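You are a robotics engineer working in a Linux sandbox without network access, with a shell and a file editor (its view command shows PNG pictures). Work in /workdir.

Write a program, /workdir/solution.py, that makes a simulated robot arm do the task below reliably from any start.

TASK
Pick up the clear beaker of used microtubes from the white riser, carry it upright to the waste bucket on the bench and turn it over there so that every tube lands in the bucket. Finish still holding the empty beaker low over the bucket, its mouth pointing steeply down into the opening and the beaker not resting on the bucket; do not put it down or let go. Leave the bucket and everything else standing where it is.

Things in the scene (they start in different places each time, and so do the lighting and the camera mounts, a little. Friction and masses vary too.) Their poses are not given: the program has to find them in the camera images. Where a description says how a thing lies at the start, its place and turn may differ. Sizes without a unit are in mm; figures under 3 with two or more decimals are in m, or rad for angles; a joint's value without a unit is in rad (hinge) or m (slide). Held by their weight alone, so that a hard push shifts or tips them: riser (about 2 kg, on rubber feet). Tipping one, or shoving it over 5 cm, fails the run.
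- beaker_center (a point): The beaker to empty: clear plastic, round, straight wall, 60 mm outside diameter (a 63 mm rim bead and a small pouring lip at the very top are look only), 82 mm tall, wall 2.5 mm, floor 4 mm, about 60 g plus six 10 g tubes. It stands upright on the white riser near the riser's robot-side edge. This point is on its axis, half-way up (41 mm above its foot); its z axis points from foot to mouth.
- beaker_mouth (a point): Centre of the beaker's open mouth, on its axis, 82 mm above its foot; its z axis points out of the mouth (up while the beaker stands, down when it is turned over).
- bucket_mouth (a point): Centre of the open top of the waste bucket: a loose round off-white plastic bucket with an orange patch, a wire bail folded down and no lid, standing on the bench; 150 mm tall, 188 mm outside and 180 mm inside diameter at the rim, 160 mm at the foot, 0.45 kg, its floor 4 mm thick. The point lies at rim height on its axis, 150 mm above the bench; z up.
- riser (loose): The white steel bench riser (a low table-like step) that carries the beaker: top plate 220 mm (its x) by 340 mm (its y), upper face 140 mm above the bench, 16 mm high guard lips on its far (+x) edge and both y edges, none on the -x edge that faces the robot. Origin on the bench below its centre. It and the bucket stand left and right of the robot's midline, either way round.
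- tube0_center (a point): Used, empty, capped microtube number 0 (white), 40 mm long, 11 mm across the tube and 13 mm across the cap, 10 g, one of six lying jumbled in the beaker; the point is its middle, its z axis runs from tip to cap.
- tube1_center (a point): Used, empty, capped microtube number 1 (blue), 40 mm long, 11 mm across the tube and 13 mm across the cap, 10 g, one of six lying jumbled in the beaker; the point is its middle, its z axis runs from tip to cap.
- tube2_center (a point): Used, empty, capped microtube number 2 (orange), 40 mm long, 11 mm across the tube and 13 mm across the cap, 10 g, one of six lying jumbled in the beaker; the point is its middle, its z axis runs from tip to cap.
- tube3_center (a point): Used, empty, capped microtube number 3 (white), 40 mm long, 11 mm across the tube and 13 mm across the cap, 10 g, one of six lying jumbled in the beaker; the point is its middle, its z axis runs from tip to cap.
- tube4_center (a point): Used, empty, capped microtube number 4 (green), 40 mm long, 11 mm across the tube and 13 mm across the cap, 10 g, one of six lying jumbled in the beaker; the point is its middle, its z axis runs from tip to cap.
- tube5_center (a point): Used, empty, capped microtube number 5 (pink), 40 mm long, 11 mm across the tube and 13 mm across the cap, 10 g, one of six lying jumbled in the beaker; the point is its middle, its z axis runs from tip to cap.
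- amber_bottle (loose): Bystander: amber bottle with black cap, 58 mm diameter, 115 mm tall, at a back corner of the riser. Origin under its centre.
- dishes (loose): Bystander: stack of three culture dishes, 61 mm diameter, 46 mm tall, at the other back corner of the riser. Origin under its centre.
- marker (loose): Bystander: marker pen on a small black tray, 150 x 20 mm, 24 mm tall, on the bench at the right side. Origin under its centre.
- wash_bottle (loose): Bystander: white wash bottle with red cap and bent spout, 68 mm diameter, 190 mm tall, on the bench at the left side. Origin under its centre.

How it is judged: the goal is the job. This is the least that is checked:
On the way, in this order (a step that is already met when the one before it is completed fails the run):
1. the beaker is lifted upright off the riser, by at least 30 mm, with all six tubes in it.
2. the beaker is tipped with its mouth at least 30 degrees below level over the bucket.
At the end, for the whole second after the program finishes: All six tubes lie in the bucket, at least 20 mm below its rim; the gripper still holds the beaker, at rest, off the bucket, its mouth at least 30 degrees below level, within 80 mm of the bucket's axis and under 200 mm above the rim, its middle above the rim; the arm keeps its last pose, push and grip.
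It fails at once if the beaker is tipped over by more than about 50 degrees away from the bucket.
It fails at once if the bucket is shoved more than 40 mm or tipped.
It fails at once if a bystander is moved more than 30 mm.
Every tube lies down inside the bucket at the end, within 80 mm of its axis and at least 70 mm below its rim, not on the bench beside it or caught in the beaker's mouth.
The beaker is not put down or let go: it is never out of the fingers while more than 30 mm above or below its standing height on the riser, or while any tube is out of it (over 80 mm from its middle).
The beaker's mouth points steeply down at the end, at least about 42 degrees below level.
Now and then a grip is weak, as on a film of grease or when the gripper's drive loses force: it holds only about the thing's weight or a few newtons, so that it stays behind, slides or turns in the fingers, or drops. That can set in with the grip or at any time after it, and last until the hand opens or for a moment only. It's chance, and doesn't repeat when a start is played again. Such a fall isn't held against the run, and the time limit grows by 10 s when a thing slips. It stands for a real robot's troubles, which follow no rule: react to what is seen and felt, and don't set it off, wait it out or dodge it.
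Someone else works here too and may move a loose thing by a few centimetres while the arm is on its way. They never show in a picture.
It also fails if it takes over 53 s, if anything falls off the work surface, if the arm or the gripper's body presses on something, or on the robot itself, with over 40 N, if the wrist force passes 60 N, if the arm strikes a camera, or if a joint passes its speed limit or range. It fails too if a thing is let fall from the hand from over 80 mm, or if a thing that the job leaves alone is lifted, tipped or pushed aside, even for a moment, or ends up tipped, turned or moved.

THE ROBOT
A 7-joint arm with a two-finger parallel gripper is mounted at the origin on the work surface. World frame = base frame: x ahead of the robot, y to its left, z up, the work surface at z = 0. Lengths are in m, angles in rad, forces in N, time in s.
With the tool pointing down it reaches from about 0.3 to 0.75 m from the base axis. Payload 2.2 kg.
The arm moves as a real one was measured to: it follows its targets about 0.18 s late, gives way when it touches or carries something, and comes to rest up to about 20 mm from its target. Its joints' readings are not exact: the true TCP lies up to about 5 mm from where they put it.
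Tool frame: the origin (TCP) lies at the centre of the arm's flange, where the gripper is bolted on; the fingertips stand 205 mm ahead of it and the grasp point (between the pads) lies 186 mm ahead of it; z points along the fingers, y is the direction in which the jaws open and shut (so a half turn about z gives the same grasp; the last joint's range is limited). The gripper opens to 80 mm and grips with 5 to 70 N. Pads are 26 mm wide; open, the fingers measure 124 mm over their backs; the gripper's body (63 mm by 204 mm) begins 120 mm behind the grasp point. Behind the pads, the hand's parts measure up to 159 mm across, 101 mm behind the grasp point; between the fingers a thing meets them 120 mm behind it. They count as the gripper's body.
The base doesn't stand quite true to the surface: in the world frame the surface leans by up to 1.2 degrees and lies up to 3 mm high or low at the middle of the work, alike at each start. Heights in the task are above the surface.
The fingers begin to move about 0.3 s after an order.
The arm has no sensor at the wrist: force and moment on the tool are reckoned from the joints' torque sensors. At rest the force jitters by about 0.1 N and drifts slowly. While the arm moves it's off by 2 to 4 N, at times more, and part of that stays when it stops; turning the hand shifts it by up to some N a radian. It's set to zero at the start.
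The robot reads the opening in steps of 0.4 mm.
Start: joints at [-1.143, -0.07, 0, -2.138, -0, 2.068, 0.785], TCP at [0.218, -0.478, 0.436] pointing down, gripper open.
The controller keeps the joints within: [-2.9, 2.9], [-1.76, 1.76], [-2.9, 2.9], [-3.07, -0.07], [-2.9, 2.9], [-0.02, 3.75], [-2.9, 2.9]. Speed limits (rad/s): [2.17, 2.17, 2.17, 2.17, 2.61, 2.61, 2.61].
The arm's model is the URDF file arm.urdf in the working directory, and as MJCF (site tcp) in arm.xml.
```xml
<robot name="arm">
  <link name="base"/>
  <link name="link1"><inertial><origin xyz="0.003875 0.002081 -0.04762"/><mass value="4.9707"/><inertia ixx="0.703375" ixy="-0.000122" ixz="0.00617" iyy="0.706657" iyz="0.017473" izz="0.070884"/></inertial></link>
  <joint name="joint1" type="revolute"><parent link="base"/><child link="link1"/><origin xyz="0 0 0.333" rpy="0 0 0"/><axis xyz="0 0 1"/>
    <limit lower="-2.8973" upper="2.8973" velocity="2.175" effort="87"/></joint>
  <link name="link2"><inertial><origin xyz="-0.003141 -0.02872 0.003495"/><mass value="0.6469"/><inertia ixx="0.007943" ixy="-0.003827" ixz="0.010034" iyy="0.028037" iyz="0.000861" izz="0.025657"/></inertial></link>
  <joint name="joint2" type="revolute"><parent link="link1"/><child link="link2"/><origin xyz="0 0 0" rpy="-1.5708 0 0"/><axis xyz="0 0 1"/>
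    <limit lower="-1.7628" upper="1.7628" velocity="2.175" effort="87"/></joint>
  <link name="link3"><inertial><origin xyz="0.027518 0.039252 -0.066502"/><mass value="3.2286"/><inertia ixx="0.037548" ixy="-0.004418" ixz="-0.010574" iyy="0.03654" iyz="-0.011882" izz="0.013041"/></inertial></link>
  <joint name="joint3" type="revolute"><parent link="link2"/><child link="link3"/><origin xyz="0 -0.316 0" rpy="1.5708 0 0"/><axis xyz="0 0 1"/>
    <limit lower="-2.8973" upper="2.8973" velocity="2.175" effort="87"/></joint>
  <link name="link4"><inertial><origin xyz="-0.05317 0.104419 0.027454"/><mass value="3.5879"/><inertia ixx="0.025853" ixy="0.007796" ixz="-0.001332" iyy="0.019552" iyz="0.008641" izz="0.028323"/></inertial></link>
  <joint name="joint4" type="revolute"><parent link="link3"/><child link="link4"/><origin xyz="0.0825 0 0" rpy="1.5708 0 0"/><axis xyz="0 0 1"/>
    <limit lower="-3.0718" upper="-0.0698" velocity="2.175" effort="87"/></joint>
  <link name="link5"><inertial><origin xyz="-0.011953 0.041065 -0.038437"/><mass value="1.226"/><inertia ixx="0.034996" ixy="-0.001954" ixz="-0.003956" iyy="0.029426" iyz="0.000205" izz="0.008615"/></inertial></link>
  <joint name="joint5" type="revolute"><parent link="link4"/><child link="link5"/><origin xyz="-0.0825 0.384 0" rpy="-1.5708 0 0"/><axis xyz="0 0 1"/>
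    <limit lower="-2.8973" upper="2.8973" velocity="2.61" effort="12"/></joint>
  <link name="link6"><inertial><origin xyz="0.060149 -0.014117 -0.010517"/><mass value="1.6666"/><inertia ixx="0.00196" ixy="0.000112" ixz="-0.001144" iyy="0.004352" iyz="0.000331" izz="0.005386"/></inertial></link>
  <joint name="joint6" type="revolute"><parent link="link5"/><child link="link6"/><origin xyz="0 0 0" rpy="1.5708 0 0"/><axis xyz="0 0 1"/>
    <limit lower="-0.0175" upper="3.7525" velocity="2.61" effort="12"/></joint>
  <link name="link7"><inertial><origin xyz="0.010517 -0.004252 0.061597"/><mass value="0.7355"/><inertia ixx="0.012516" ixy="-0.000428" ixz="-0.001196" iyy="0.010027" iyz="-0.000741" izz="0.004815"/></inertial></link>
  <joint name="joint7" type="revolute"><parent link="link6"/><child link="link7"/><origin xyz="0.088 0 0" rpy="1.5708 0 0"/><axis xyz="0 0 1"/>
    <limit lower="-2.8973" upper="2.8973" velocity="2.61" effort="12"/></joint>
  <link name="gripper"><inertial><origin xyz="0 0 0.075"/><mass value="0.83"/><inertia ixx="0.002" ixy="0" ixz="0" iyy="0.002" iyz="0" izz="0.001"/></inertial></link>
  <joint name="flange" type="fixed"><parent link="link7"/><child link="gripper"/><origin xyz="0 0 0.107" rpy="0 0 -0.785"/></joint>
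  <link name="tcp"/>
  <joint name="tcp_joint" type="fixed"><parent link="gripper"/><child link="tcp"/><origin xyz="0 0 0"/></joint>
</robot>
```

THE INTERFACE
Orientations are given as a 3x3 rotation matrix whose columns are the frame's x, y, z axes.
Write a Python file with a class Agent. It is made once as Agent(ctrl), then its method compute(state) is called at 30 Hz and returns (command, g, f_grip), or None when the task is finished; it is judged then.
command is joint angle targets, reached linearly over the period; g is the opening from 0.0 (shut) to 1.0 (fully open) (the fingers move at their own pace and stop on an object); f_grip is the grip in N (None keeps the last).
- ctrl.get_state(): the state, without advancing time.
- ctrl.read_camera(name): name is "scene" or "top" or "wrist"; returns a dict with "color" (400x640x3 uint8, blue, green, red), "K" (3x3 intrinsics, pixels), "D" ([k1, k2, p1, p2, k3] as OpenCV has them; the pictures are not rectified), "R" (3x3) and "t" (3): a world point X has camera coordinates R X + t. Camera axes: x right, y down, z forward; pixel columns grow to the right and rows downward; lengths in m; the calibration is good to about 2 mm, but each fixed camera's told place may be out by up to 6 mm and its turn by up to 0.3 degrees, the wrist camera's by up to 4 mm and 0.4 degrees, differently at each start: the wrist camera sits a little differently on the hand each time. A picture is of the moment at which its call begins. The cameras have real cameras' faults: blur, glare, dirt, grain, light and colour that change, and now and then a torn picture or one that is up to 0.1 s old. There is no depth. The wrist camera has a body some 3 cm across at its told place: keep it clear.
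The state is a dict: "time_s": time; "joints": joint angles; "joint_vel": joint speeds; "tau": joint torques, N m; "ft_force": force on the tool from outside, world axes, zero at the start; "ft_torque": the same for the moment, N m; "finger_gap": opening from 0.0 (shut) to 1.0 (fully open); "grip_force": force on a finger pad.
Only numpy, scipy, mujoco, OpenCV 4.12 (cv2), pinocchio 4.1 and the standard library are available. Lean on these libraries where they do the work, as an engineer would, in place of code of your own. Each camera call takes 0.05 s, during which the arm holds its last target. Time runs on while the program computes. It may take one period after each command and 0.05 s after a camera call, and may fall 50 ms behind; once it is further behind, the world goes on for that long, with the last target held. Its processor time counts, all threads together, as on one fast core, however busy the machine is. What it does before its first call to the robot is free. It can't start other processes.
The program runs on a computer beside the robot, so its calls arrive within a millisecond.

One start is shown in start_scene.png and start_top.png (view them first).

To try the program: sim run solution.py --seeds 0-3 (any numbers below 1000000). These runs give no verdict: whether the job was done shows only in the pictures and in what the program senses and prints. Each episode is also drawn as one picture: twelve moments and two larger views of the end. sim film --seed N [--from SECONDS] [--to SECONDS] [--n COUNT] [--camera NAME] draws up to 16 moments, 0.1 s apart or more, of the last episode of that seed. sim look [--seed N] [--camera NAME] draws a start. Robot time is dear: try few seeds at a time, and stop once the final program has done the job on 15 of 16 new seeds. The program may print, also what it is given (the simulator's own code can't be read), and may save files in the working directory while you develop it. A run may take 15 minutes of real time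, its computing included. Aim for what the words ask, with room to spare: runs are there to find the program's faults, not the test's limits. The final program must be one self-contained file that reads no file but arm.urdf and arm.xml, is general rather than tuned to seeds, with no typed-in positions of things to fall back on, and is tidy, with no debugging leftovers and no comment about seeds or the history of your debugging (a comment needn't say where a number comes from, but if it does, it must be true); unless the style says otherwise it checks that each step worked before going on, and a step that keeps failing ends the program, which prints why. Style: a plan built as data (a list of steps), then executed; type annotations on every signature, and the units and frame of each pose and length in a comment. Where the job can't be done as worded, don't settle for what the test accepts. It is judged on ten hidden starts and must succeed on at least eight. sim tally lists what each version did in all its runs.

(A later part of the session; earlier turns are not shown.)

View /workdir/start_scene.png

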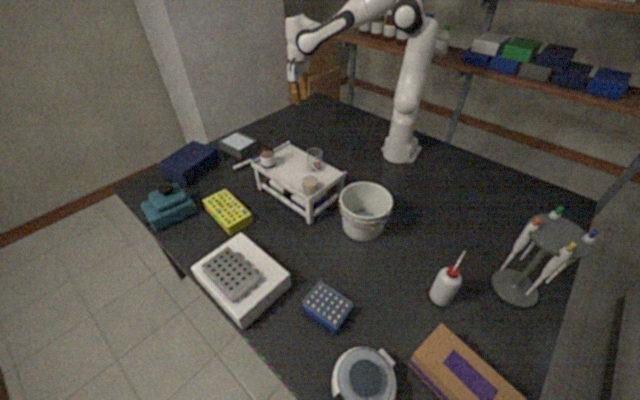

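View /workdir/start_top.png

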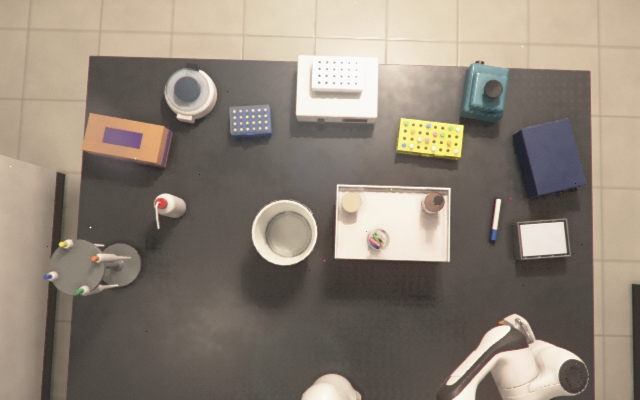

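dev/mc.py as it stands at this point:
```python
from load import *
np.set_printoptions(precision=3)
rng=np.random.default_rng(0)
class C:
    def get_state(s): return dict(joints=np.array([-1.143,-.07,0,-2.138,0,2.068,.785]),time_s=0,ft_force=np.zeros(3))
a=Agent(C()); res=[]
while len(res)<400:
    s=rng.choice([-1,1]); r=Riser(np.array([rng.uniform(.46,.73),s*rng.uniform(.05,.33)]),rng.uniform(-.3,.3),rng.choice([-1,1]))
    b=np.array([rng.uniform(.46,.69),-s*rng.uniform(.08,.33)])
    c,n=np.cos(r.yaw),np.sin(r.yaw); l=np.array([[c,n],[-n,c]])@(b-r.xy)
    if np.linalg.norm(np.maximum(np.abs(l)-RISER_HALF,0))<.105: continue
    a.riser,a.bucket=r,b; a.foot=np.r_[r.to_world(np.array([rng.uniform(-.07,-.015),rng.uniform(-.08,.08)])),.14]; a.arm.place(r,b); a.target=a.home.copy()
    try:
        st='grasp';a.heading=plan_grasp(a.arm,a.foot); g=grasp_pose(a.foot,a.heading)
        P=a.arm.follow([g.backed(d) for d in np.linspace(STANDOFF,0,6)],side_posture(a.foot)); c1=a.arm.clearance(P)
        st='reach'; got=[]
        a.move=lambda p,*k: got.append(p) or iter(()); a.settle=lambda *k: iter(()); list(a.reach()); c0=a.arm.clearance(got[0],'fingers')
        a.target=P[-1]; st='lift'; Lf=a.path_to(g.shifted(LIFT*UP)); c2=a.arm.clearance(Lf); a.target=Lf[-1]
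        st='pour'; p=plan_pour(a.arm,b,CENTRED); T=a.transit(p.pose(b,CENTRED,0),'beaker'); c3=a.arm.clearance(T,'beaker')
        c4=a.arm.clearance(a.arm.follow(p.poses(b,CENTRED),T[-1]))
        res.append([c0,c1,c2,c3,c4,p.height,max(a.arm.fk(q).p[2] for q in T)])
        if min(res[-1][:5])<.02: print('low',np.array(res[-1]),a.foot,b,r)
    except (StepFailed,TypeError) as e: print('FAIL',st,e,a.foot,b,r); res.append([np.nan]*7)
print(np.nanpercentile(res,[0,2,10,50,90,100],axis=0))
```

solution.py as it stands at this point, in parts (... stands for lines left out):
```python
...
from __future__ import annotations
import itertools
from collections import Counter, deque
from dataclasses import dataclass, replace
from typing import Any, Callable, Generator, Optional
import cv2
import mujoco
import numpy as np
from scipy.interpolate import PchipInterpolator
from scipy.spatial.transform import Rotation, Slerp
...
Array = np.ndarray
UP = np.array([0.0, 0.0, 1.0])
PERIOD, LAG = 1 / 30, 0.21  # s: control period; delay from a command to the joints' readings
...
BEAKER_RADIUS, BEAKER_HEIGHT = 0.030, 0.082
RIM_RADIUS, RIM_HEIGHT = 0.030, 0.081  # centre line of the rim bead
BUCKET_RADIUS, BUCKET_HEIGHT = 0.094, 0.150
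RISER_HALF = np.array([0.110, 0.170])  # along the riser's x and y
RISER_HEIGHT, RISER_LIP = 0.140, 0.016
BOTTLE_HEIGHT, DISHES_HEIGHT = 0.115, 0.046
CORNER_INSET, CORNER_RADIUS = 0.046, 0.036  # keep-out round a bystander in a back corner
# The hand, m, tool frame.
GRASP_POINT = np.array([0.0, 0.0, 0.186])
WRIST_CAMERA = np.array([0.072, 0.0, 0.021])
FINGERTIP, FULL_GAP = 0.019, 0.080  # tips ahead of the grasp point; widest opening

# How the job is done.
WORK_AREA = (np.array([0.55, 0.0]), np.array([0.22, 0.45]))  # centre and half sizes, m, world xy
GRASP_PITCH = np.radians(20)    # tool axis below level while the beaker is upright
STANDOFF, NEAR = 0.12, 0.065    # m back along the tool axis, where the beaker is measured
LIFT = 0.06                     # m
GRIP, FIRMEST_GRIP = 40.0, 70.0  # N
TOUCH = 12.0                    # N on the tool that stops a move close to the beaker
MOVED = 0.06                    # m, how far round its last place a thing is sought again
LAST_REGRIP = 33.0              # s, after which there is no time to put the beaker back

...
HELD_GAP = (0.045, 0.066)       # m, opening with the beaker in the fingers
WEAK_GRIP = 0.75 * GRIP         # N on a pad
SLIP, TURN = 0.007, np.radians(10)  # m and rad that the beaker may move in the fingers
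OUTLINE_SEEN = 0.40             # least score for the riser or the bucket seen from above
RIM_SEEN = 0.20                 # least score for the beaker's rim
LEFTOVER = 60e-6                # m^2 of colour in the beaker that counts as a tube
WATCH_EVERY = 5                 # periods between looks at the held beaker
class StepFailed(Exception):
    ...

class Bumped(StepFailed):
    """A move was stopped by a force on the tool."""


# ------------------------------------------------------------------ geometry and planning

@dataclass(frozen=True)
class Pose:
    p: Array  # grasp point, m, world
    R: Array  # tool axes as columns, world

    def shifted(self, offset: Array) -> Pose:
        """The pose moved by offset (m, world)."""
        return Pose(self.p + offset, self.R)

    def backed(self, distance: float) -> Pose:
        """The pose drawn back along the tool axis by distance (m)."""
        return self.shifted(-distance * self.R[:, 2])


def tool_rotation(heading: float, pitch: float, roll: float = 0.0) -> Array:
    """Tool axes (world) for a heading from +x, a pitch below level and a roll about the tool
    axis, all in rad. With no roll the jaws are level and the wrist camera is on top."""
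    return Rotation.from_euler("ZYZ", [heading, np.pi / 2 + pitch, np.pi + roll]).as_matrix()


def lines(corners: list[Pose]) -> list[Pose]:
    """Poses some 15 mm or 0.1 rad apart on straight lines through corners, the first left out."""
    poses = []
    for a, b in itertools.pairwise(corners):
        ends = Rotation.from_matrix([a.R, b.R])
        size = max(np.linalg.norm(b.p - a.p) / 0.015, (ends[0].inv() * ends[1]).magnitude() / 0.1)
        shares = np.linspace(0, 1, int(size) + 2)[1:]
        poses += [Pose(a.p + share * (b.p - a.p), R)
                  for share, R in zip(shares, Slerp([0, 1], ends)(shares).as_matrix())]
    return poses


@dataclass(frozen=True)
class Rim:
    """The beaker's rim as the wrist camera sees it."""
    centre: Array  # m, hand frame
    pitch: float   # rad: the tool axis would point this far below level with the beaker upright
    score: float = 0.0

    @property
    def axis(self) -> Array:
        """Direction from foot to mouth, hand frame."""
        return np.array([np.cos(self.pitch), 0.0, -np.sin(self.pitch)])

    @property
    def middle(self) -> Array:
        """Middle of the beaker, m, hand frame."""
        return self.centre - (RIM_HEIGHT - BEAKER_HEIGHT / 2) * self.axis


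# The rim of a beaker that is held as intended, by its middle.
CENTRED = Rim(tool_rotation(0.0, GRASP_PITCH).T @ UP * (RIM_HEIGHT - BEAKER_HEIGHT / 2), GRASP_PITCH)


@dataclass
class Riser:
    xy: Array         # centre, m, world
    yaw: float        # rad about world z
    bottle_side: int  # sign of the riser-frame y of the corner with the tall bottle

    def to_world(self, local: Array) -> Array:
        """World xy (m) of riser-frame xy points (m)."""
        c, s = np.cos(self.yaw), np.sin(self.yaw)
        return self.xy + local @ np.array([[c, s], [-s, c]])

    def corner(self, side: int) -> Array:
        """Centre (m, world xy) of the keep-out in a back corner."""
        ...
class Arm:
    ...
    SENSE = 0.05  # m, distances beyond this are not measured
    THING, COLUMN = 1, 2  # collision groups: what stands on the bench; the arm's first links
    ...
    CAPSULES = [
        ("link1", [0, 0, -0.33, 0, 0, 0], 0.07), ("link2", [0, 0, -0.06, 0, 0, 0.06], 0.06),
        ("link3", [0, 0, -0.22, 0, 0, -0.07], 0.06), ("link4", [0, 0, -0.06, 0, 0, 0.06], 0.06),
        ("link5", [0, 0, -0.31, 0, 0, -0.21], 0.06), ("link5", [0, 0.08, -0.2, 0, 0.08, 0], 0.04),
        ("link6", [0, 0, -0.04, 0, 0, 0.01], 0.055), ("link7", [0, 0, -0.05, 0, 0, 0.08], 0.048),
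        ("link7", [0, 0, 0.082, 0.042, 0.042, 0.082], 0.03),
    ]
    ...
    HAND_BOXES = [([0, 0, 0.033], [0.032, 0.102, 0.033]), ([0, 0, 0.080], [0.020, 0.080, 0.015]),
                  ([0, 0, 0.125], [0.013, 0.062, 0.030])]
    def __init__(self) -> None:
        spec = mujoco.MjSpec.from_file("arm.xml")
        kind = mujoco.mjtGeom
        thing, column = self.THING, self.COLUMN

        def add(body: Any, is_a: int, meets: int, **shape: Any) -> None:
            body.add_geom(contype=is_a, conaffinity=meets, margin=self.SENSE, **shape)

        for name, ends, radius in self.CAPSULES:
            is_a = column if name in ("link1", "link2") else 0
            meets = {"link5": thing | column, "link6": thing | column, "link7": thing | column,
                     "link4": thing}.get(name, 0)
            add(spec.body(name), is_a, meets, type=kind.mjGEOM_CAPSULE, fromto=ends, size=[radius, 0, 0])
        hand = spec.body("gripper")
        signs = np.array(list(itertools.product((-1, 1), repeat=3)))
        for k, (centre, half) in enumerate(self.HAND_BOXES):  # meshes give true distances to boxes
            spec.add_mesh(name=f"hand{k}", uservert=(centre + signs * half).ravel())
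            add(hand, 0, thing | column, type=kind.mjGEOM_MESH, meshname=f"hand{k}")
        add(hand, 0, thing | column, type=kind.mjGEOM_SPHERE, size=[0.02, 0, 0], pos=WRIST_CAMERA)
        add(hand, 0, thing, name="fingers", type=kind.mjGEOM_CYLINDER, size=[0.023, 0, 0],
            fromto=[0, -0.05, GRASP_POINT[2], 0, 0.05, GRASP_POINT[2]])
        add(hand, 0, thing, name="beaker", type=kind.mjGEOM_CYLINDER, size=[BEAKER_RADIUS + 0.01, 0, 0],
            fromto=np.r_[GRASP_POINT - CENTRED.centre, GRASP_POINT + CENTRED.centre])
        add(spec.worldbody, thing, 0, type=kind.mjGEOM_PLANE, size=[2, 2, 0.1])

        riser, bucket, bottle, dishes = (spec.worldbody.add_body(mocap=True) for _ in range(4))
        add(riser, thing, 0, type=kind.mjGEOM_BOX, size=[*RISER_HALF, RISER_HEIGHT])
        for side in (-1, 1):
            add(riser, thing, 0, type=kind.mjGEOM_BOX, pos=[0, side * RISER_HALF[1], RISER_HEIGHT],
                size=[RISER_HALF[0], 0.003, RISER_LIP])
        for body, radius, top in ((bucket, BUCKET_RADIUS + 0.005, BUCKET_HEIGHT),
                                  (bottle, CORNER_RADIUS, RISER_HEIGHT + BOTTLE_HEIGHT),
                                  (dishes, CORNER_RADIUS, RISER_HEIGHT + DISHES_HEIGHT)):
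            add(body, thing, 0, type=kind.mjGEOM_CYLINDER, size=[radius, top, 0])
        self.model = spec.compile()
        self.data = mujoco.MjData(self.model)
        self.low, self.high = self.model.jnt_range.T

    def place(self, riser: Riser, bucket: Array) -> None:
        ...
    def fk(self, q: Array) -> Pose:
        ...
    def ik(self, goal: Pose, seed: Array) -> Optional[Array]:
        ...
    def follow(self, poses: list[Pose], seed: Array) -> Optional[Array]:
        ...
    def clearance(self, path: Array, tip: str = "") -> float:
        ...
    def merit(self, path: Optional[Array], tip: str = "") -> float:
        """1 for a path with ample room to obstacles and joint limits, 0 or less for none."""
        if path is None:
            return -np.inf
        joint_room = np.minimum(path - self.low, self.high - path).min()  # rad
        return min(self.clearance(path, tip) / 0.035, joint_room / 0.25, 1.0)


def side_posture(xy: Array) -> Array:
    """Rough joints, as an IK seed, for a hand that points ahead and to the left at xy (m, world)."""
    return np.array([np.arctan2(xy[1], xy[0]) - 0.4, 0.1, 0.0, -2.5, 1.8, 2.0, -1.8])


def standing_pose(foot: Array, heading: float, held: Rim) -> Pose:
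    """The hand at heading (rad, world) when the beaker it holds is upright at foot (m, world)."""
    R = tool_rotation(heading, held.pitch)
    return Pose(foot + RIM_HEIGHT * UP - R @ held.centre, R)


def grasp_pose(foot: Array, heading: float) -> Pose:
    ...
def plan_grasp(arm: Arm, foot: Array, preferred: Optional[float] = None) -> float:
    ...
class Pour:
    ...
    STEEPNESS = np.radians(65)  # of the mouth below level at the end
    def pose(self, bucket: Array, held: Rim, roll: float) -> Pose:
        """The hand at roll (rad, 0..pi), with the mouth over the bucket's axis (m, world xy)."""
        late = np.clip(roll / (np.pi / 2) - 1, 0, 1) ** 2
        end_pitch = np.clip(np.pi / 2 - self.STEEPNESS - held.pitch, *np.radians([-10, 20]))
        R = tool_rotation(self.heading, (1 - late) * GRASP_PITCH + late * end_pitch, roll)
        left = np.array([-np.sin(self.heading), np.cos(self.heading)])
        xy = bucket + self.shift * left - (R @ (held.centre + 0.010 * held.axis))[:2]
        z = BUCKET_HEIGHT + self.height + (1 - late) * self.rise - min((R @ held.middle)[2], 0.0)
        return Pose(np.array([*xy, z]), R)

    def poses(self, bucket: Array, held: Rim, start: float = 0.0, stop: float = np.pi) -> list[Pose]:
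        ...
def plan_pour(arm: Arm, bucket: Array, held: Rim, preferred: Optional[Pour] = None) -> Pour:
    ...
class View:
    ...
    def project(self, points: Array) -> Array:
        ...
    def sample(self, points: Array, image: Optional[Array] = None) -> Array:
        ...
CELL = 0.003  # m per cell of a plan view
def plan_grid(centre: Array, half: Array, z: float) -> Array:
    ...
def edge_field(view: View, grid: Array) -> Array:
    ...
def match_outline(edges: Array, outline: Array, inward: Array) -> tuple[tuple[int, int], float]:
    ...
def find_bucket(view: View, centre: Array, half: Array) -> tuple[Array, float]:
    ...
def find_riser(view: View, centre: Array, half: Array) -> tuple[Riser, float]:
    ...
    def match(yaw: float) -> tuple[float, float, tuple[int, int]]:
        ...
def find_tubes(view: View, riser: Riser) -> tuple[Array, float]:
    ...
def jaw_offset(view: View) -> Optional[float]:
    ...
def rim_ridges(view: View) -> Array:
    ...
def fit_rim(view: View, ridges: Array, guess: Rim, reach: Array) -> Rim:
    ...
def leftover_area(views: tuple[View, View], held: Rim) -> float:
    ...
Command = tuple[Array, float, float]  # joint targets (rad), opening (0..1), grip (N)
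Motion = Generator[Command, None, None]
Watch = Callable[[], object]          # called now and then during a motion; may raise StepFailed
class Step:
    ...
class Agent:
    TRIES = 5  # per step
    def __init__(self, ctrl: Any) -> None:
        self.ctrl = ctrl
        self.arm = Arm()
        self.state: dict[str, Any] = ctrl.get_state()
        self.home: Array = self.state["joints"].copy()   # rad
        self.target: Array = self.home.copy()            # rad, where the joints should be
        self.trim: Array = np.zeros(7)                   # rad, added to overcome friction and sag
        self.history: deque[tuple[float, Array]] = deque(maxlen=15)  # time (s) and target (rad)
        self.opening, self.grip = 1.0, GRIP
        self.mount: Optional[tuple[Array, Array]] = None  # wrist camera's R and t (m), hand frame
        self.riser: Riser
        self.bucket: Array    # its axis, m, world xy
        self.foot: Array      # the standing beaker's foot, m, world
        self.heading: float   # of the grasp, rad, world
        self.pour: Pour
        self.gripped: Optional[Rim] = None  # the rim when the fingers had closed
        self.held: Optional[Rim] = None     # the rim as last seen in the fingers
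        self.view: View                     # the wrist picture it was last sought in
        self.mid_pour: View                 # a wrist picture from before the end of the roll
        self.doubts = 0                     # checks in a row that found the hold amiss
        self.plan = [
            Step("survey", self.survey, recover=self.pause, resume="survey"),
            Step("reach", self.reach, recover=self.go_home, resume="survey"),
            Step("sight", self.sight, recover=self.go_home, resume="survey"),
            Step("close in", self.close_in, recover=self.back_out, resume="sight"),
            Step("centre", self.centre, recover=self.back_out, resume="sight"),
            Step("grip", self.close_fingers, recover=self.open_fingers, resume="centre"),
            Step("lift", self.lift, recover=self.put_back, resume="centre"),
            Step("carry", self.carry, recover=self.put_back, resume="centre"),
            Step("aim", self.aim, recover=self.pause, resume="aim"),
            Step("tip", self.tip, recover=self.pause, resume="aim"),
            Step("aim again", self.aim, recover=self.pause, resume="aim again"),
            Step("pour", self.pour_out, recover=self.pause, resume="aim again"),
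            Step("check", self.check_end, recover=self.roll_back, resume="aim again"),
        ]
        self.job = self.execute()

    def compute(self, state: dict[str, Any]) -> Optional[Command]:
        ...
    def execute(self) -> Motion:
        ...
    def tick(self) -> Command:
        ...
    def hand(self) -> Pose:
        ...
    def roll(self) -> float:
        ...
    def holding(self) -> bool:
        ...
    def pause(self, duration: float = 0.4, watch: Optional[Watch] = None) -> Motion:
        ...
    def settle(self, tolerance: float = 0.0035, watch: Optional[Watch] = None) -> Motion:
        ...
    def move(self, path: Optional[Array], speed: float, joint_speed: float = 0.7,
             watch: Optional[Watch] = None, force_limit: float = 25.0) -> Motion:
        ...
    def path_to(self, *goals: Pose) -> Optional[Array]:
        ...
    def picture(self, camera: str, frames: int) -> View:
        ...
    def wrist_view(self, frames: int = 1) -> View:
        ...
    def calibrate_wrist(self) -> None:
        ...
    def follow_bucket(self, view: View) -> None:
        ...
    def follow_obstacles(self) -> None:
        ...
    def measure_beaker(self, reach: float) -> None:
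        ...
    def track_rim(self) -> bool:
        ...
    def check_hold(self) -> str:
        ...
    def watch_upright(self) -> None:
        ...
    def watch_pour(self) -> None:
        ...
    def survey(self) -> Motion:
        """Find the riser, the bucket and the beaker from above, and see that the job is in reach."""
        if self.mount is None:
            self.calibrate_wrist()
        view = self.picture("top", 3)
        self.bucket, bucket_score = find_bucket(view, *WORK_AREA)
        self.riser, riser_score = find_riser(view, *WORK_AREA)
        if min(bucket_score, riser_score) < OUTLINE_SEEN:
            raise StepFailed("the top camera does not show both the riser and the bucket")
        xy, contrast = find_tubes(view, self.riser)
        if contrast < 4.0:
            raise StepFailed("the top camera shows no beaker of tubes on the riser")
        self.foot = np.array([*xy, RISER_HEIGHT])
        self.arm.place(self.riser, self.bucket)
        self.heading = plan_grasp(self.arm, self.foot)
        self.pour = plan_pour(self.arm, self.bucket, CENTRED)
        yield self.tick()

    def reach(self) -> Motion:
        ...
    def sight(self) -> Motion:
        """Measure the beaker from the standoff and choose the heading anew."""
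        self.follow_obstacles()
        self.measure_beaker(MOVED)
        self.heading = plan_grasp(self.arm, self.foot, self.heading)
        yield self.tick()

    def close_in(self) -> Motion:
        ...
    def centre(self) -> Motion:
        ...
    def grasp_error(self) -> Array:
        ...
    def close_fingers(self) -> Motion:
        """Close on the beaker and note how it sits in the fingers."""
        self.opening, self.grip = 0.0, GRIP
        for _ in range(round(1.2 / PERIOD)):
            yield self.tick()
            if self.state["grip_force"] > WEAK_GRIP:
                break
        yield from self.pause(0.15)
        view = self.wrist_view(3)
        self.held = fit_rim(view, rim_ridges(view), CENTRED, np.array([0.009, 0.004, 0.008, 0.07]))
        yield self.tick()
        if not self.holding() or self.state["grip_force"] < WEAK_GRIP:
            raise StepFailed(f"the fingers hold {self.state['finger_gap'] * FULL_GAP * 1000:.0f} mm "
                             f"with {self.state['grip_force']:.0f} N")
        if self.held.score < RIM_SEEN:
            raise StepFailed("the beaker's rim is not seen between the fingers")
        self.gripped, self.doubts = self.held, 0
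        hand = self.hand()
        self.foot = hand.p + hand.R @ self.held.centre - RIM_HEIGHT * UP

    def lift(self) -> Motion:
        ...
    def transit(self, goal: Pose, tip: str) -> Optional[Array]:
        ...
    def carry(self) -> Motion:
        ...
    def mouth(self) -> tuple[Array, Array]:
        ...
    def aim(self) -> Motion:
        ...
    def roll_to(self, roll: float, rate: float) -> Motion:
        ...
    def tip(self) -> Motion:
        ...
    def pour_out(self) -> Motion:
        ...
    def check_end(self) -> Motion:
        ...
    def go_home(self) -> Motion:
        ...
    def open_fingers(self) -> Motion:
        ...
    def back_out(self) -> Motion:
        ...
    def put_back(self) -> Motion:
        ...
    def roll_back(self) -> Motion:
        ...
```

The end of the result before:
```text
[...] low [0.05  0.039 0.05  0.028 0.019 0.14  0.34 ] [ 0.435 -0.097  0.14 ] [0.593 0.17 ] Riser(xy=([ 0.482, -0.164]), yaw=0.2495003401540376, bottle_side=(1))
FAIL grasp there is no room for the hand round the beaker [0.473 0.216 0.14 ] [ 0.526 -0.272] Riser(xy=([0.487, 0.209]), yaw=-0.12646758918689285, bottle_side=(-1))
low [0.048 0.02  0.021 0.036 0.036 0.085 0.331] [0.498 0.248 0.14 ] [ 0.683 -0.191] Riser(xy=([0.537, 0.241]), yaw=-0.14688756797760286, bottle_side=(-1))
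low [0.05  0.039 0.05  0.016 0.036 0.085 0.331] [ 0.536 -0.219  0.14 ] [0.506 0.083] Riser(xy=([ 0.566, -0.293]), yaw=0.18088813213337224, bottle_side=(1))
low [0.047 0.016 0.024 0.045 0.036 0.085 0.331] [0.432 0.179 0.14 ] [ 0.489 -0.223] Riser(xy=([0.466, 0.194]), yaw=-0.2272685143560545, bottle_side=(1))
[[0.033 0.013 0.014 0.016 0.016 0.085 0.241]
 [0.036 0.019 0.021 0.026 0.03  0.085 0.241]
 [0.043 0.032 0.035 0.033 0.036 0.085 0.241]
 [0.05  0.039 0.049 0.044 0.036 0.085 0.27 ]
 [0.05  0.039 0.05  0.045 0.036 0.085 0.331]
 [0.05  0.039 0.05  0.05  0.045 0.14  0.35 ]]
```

```bash
cd /workdir; python - <<'E'
import re
s=open('solution.py').read()
def rep(a,b):
    global s
    assert s.count(a)>=1,a
    s=s.replace(a,b)
def between(a,b,new):
    global s
    i=s.index(a); j=s.index(b,i) if b else len(s); s=s[:i]+new+s[j:]
rep("GRASP_PITCH = np.radians(20)    # tool axis below level while the beaker is upright\n","GRASP_PITCHES = np.radians([20, 27, 34])  # tool axis below level at the grasp, best first\n")
rep("STANDOFF, NEAR = 0.12, 0.065   ","STANDOFF, NEAR = 0.12, 0.07    ")
between("# The rim of a beaker that is held as intended","@dataclass\nclass Riser",'''def centred_rim(pitch: float) -> Rim:
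    """The rim of a beaker held by its middle, with the tool axis pitch (rad) below level."""
    return Rim(tool_rotation(0.0, pitch).T @ UP * (RIM_HEIGHT - BEAKER_HEIGHT / 2), pitch)


''')
rep('''        add(hand, 0, thing, name="beaker"''','''        rim = centred_rim(GRASP_PITCHES[0]).centre
        add(hand, 0, thing, name="beaker"''')
rep("GRASP_POINT - CENTRED.centre, GRASP_POINT + CENTRED.centre","GRASP_POINT - rim, GRASP_POINT + rim")
between("def standing_pose","@dataclass(frozen=True)\nclass Pour",'''@dataclass(frozen=True)
class Grasp:
    """How the hand comes at the standing beaker."""
    heading: float  # rad, world
    pitch: float    # rad below level

    def pose(self, foot: Array, held: Optional[Rim] = None) -> Pose:
        """The hand with the beaker upright at foot (m, world), held by its middle or as given."""
        held = held or centred_rim(self.pitch)
        R = tool_rotation(self.heading, held.pitch)
        return Pose(foot + RIM_HEIGHT * UP - R @ held.centre, R)


def plan_grasp(arm: Arm, foot: Array, preferred: Optional[Grasp] = None) -> Grasp:
    """The preferred or else the flattest grasp with room round the beaker at foot (m, world)."""
    slants = np.radians([45, 40, 50, 35, 55, 30, 60, 25, 65, 20, 70, 15, 80])
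    headings = np.arctan2(foot[1], foot[0]) + slants
    grasps = [Grasp(heading, pitch) for pitch in GRASP_PITCHES for heading in headings]
    best: tuple[Optional[Grasp], float] = (None, 0.0)
    for grasp in [preferred, *grasps] if preferred else grasps:
        poses = [grasp.pose(foot).backed(d) for d in np.linspace(-0.01, STANDOFF, 5)]
        merit = arm.merit(arm.follow(poses, side_posture(foot))) - (grasp.pitch - GRASP_PITCHES[0])
        if merit > best[1] + 0.05:
            best = (grasp, merit)
    if best[1] < 0.1:
        raise StepFailed("there is no room for the hand round the beaker")
    return best[0]


''')
rep("(1 - late) * GRASP_PITCH + late","(1 - late) * held.pitch + late")
rep("        self.heading: float   # of the grasp, rad, world\n","        self.grasp: Grasp\n")
rep("self.heading = plan_grasp(self.arm, self.foot, self.heading)","self.grasp = plan_grasp(self.arm, self.foot, self.grasp)")
rep("self.heading = plan_grasp(","self.grasp = plan_grasp(")
s=re.sub(r"grasp_pose\(([\w.]+), self.heading\)",r"self.grasp.pose(\1)",s)
s=re.sub(r"standing_pose\((.*?), self.heading, self.held\)",r"self.grasp.pose(\1, self.held)",s)
rep("self.bucket, CENTRED)","self.bucket, centred_rim(self.grasp.pitch))")
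rep("        self.held = fit_rim(view, rim_ridges(view), CENTRED, np.array([0.009, 0.004, 0.008, 0.07]))","        self.held = fit_rim(view, rim_ridges(view), centred_rim(self.grasp.pitch),\n                            np.array([0.009, 0.004, 0.008, 0.07]))")
open('solution.py','w').write(s)
s=open('dev/mc.py').read()
rep("a.heading=plan_grasp(a.arm,a.foot); g=grasp_pose(a.foot,a.heading)","a.grasp=plan_grasp(a.arm,a.foot); g=a.grasp.pose(a.foot); CENTRED=centred_rim(a.grasp.pitch)")
rep("for q in T)])","for q in T),np.degrees(a.grasp.pitch)])");rep("*7","*8")
open('dev/mc.py','w').write(s)
s=open('dev/tail.py').read(); rep("s.heading","np.degrees([s.grasp.heading,s.grasp.pitch]).round()"); open('dev/tail.py','w').write(s)
E
grep -n "CENTRED\|GRASP_PITCH\b\|self.heading" solution.py; python dev/mc.py | sed 's/np.float64//g;s/np.int64//g;s/array//g'
```

```text
273:        R = tool_rotation(self.heading, held.pitch)
307:        R = tool_rotation(self.heading, (1 - late) * held.pitch + late * end_pitch, roll)
308:        left = np.array([-np.sin(self.heading), np.cos(self.heading)])
low [ 0.05   0.039  0.05   0.045  0.019  0.14   0.34  20.   ] [ 0.468 -0.175  0.14 ] [0.681 0.098] Riser(xy=([ 0.513, -0.212]), yaw=0.06134350582777548, bottle_side=(1))
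low [ 0.049  0.013  0.014  0.028  0.036  0.085  0.331 20.   ] [0.431 0.205 0.14 ] [ 0.646 -0.086] Riser(xy=([0.481, 0.2  ]), yaw=-0.2005613088286367, bottle_side=(-1))
low [ 0.043  0.017  0.017  0.018  0.036  0.085  0.331 20.   ] [0.499 0.227 0.14 ] [ 0.662 -0.23 ] Riser(xy=([0.527, 0.276]), yaw=-0.029371521320344818, bottle_side=(-1))
low [ 0.043  0.016  0.019  0.043  0.036  0.085  0.271 20.   ] [0.504 0.241 0.14 ] [ 0.52  -0.242] Riser(xy=([0.547, 0.306]), yaw=-0.20799613554475171, bottle_side=(1))
low [ 0.043  0.019  0.02   0.045  0.036  0.085  0.271 20.   ] [0.419 0.158 0.14 ] [ 0.508 -0.192] Riser(xy=([0.475, 0.204]), yaw=-0.2833571439846777, bottle_side=(1))
low [ 0.05   0.038  0.049  0.018  0.033  0.085  0.271 20.   ] [ 0.672 -0.219  0.14 ] [0.667 0.143] Riser(xy=([ 0.679, -0.144]), yaw=0.09995382825697113, bottle_side=(-1))
low [ 0.043  0.017  0.017  0.022  0.036  0.085  0.331 20.   ] [0.595 0.252 0.14 ] [ 0.635 -0.137] Riser(xy=([0.637, 0.321]), yaw=-0.2614942257076532, bottle_side=(-1))
low [ 0.05   0.038  0.049  0.019  0.036  0.085  0.241 20.   ] [0.709 0.029 0.14 ] [ 0.495 -0.154] Riser(xy=([0.707, 0.103]), yaw=0.23696166530161727, bottle_side=(-1))
low [ 0.05   0.039  0.05   0.045  0.016  0.14   0.34  20.   ] [ 0.475 -0.108  0.14 ] [0.563 0.22 ] Riser(xy=([ 0.502, -0.098]), yaw=0.20618036942510848, bottle_side=(1))
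low [ 0.033  0.015  0.015  0.019  0.036  0.085  0.331 20.   ] [0.493 0.192 0.14 ] [ 0.6   -0.212] Riser(xy=([0.505, 0.141]), yaw=-0.10173213800472497, bottle_side=(-1))
low [ 0.043  0.013  0.013  0.013  0.036  0.085  0.331 20.   ] [0.468 0.146 0.14 ] [ 0.534 -0.228] Riser(xy=([0.501, 0.183]), yaw=-0.250498340545409, bottle_side=(-1))
low [ 0.05   0.039  0.05   0.028  0.019  0.14   0.34  20.   ] [ 0.435 -0.097  0.14 ] [0.593 0.17 ] Riser(xy=([ 0.482, -0.164]), yaw=0.2495003401540376, bottle_side=(1))
FAIL grasp there is no room for the hand round the beaker [0.473 0.216 0.14 ] [ 0.526 -0.272] Riser(xy=([0.487, 0.209]), yaw=-0.12646758918689285, bottle_side=(-1))
low [ 0.05   0.039  0.05   0.016  0.036  0.085  0.331 20.   ] [ 0.536 -0.219  0.14 ] [0.506 0.083] Riser(xy=([ 0.566, -0.293]), yaw=0.18088813213337224, bottle_side=(1))
[[ 0.033  0.013  0.013  0.013  0.016  0.085  0.241 20.   ]
 [ 0.037  0.023  0.026  0.026  0.03   0.085  0.241 20.   ]
 [ 0.043  0.032  0.036  0.033  0.036  0.085  0.241 20.   ]
 [ 0.05   0.039  0.049  0.044  0.036  0.085  0.27  20.   ]
 [ 0.05   0.039  0.05   0.045  0.036  0.085  0.331 20.   ]
 [ 0.05   0.041  0.05   0.05   0.045  0.14   0.35  34.   ]]
```

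```bash
cd /workdir; sed -i 's|joint_room / 0.25|joint_room / 0.15|; s|np.radians(\[20, 27, 34\])|np.radians([20, 27, 34, 40])|' solution.py;  python dev/mc.py | sed 's/np.float64//g;s/np.int64//g;s/array//g'
```

```text
low [ 0.05   0.039  0.05   0.045  0.019  0.14   0.34  20.   ] [ 0.468 -0.175  0.14 ] [0.681 0.098] Riser(xy=([ 0.513, -0.212]), yaw=0.06134350582777548, bottle_side=(1))
low [ 0.049  0.013  0.014  0.028  0.036  0.085  0.331 20.   ] [0.431 0.205 0.14 ] [ 0.646 -0.086] Riser(xy=([0.481, 0.2  ]), yaw=-0.2005613088286367, bottle_side=(-1))
low [ 0.043  0.019  0.02   0.045  0.036  0.085  0.271 20.   ] [0.419 0.158 0.14 ] [ 0.508 -0.192] Riser(xy=([0.475, 0.204]), yaw=-0.2833571439846777, bottle_side=(1))
low [ 0.05   0.038  0.049  0.018  0.033  0.085  0.271 20.   ] [ 0.672 -0.219  0.14 ] [0.667 0.143] Riser(xy=([ 0.679, -0.144]), yaw=0.09995382825697113, bottle_side=(-1))
low [ 0.043  0.017  0.017  0.022  0.036  0.085  0.331 20.   ] [0.595 0.252 0.14 ] [ 0.635 -0.137] Riser(xy=([0.637, 0.321]), yaw=-0.2614942257076532, bottle_side=(-1))
low [ 0.05   0.038  0.049  0.019  0.036  0.085  0.241 20.   ] [0.709 0.029 0.14 ] [ 0.495 -0.154] Riser(xy=([0.707, 0.103]), yaw=0.23696166530161727, bottle_side=(-1))
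low [ 0.05   0.039  0.05   0.045  0.016  0.14   0.34  20.   ] [ 0.475 -0.108  0.14 ] [0.563 0.22 ] Riser(xy=([ 0.502, -0.098]), yaw=0.20618036942510848, bottle_side=(1))
low [ 0.043  0.013  0.013  0.013  0.036  0.085  0.331 20.   ] [0.468 0.146 0.14 ] [ 0.534 -0.228] Riser(xy=([0.501, 0.183]), yaw=-0.250498340545409, bottle_side=(-1))
low [ 0.05   0.039  0.05   0.028  0.019  0.14   0.34  20.   ] [ 0.435 -0.097  0.14 ] [0.593 0.17 ] Riser(xy=([ 0.482, -0.164]), yaw=0.2495003401540376, bottle_side=(1))
FAIL grasp there is no room for the hand round the beaker [0.473 0.216 0.14 ] [ 0.526 -0.272] Riser(xy=([0.487, 0.209]), yaw=-0.12646758918689285, bottle_side=(-1))
low [ 0.05   0.039  0.05   0.016  0.036  0.085  0.331 20.   ] [ 0.536 -0.219  0.14 ] [0.506 0.083] Riser(xy=([ 0.566, -0.293]), yaw=0.18088813213337224, bottle_side=(1))
[[ 0.034  0.013  0.013  0.013  0.016  0.085  0.241 20.   ]
 [ 0.037  0.027  0.028  0.027  0.03   0.085  0.241 20.   ]
 [ 0.043  0.034  0.036  0.034  0.036  0.085  0.241 20.   ]
 [ 0.05   0.039  0.05   0.044  0.036  0.085  0.27  20.   ]
 [ 0.05   0.039  0.05   0.045  0.036  0.085  0.331 20.   ]
 [ 0.05   0.04   0.05   0.05   0.04   0.14   0.35  40.   ]]
```

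```bash
cd /workdir; cat > dev/inject.py <<'E'

_B2=Agent
class Agent(_B2):
    once=True
    def survey(s):
        global GRASP_PITCHES
        yield from super().survey()
        if s.bucket[1]<0:
            GRASP_PITCHES=np.radians([34]); s.grasp=plan_grasp(s.arm,s.foot)
        s.foot=s.foot+[.03,-.03,0]
    def watch_upright(s):
        super().watch_upright()
        if s.once and np.linalg.norm((s.hand().p-s.foot)[:2])>.12:
            s.once=False; s.grip=70.; raise StepFailed('injected slip')
    def carry(s):
        if not s.once: s.bucket=s.bucket+[-.025,-.025]
        yield from super().carry()
E
cat solution.py dev/tail.py dev/inject.py > dev/injected.py; sim run dev/injected.py --seeds 8,9,13
```

```text
seed 8: ran (51.35 s, 0.73 s of it while the program computed)
  peaks (forces smoothed over 0.04 s; joint_speed as a share of its limit): {'wrist_N': 3.33, 'joint_speed': 0.51}
  printed:
      0.7 survey (([0.496, 0.117, 0.14 ]), ([ 0.541, -0.234]), ([62., 34.]))
      4.4 sight (([0.46 , 0.154, 0.134]), ([ 0.538, -0.234]), ([62., 34.]))
      9.0 grip (([ 1.901, -0.25 , -3.154]), (34.0), 56.57341614906832, 39.974617436528206)
    12.5 s: step 'carry' failed: injected slip
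      17.9 grip (([ 1.901, -0.25 , -3.154]), (34.0), 56.57341614906832, 39.96747245080769)
      22.9 carry Pour(heading=(0.3178595234499977), height=0.085, rise=0.0, shift=0.0)
      25.1 aim [ 0.54  -0.235]
    31.4 s: step 'check' failed: a tube is still in the beaker
    35.9 s: step 'check' failed: a tube is still in the beaker
    40.5 s: step 'check' failed: a tube is still in the beaker
    45.1 s: step 'check' failed: a tube is still in the beaker
    49.8 s: step 'check' failed: a tube is still in the beaker
    Giving up: step 'check' keeps failing: a tube is still in the beaker
    data/r_222717676.pkl
seed 9: ran (31.45 s, 0.85 s of it while the program computed)
  peaks (forces smoothed over 0.04 s; joint_speed as a share of its limit): {'wrist_N': 2.76, 'joint_speed': 0.48}
  printed:
      0.7 survey (([ 0.608, -0.139,  0.14 ]), ([0.634, 0.201]), ([34., 20.]))
      4.9 sight (([ 0.572, -0.106,  0.139]), ([0.634, 0.201]), ([34., 20.]))
      9.1 grip (([ 1.444,  0.25 , -4.519]), (19.0), 56.57341614906832, 39.987957095727324)
    12.4 s: step 'carry' failed: injected slip
      17.5 grip (([ 1.05 ,  0.25 , -3.967]), (18.0), 56.57341614906832, 39.9877345841378)
      21.9 carry Pour(heading=(0.6303990862305344), height=0.1, rise=0.02, shift=0.01)
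      23.4 aim [0.63  0.203]
      29.8 check (([ 1.311,  0.5  , -5.67 ]), (18.999999999999996), 0.39, 'mouth', ([-7.237,  9.75 , 63.907]), 'steep 64', 'left', 0.0, 'minF 40', 'lost', 0)
    Done: the beaker looks empty and is held mouth-down over the bucket.
    data/r_222661666.pkl
seed 13: ran (32.75 s, 0.8 s of it while the program computed)
  peaks (forces smoothed over 0.04 s; joint_speed as a share of its limit): {'wrist_N': 2.53, 'joint_speed': 0.48}
  printed:
      0.7 survey (([ 0.507, -0.145,  0.14 ]), ([0.529, 0.27 ]), ([31., 20.]))
      4.9 sight (([ 0.476, -0.111,  0.142]), ([0.529, 0.27 ]), ([31., 20.]))
      9.4 grip (([ 1.846,  0.5  , -3.704]), (19.5), 56.94807453416149, 39.99851932749152)
    13.1 s: step 'carry' failed: injected slip
      18.6 grip (([ 1.397,  0.75 , -2.834]), (18.999999999999996), 56.94807453416149, 39.99789476394653)
      23.2 carry Pour(heading=(0.8015407399609327), height=0.085, rise=0.0, shift=0.0)
      24.7 aim [0.528 0.269]
      31.2 check (([ 1.397,  0.75 , -2.834]), (18.999999999999996), 0.37, 'mouth', ([ 3.016,  3.476, 48.508]), 'steep 65', 'left', 0.0, 'minF 40', 'lost', 0)
    Done: the beaker looks empty and is held mouth-down over the bucket.
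    data/r_222663739.pkl
seed 8 drawn, picture: /workdir/pics/film_29_8.png
seed 9 drawn, picture: /workdir/pics/film_29_9.png
seed 13 drawn, picture: /workdir/pics/film_29_13.png
3 run
```

View /workdir/pics/film_29_8.png

View /workdir/pics/film_29_13.png

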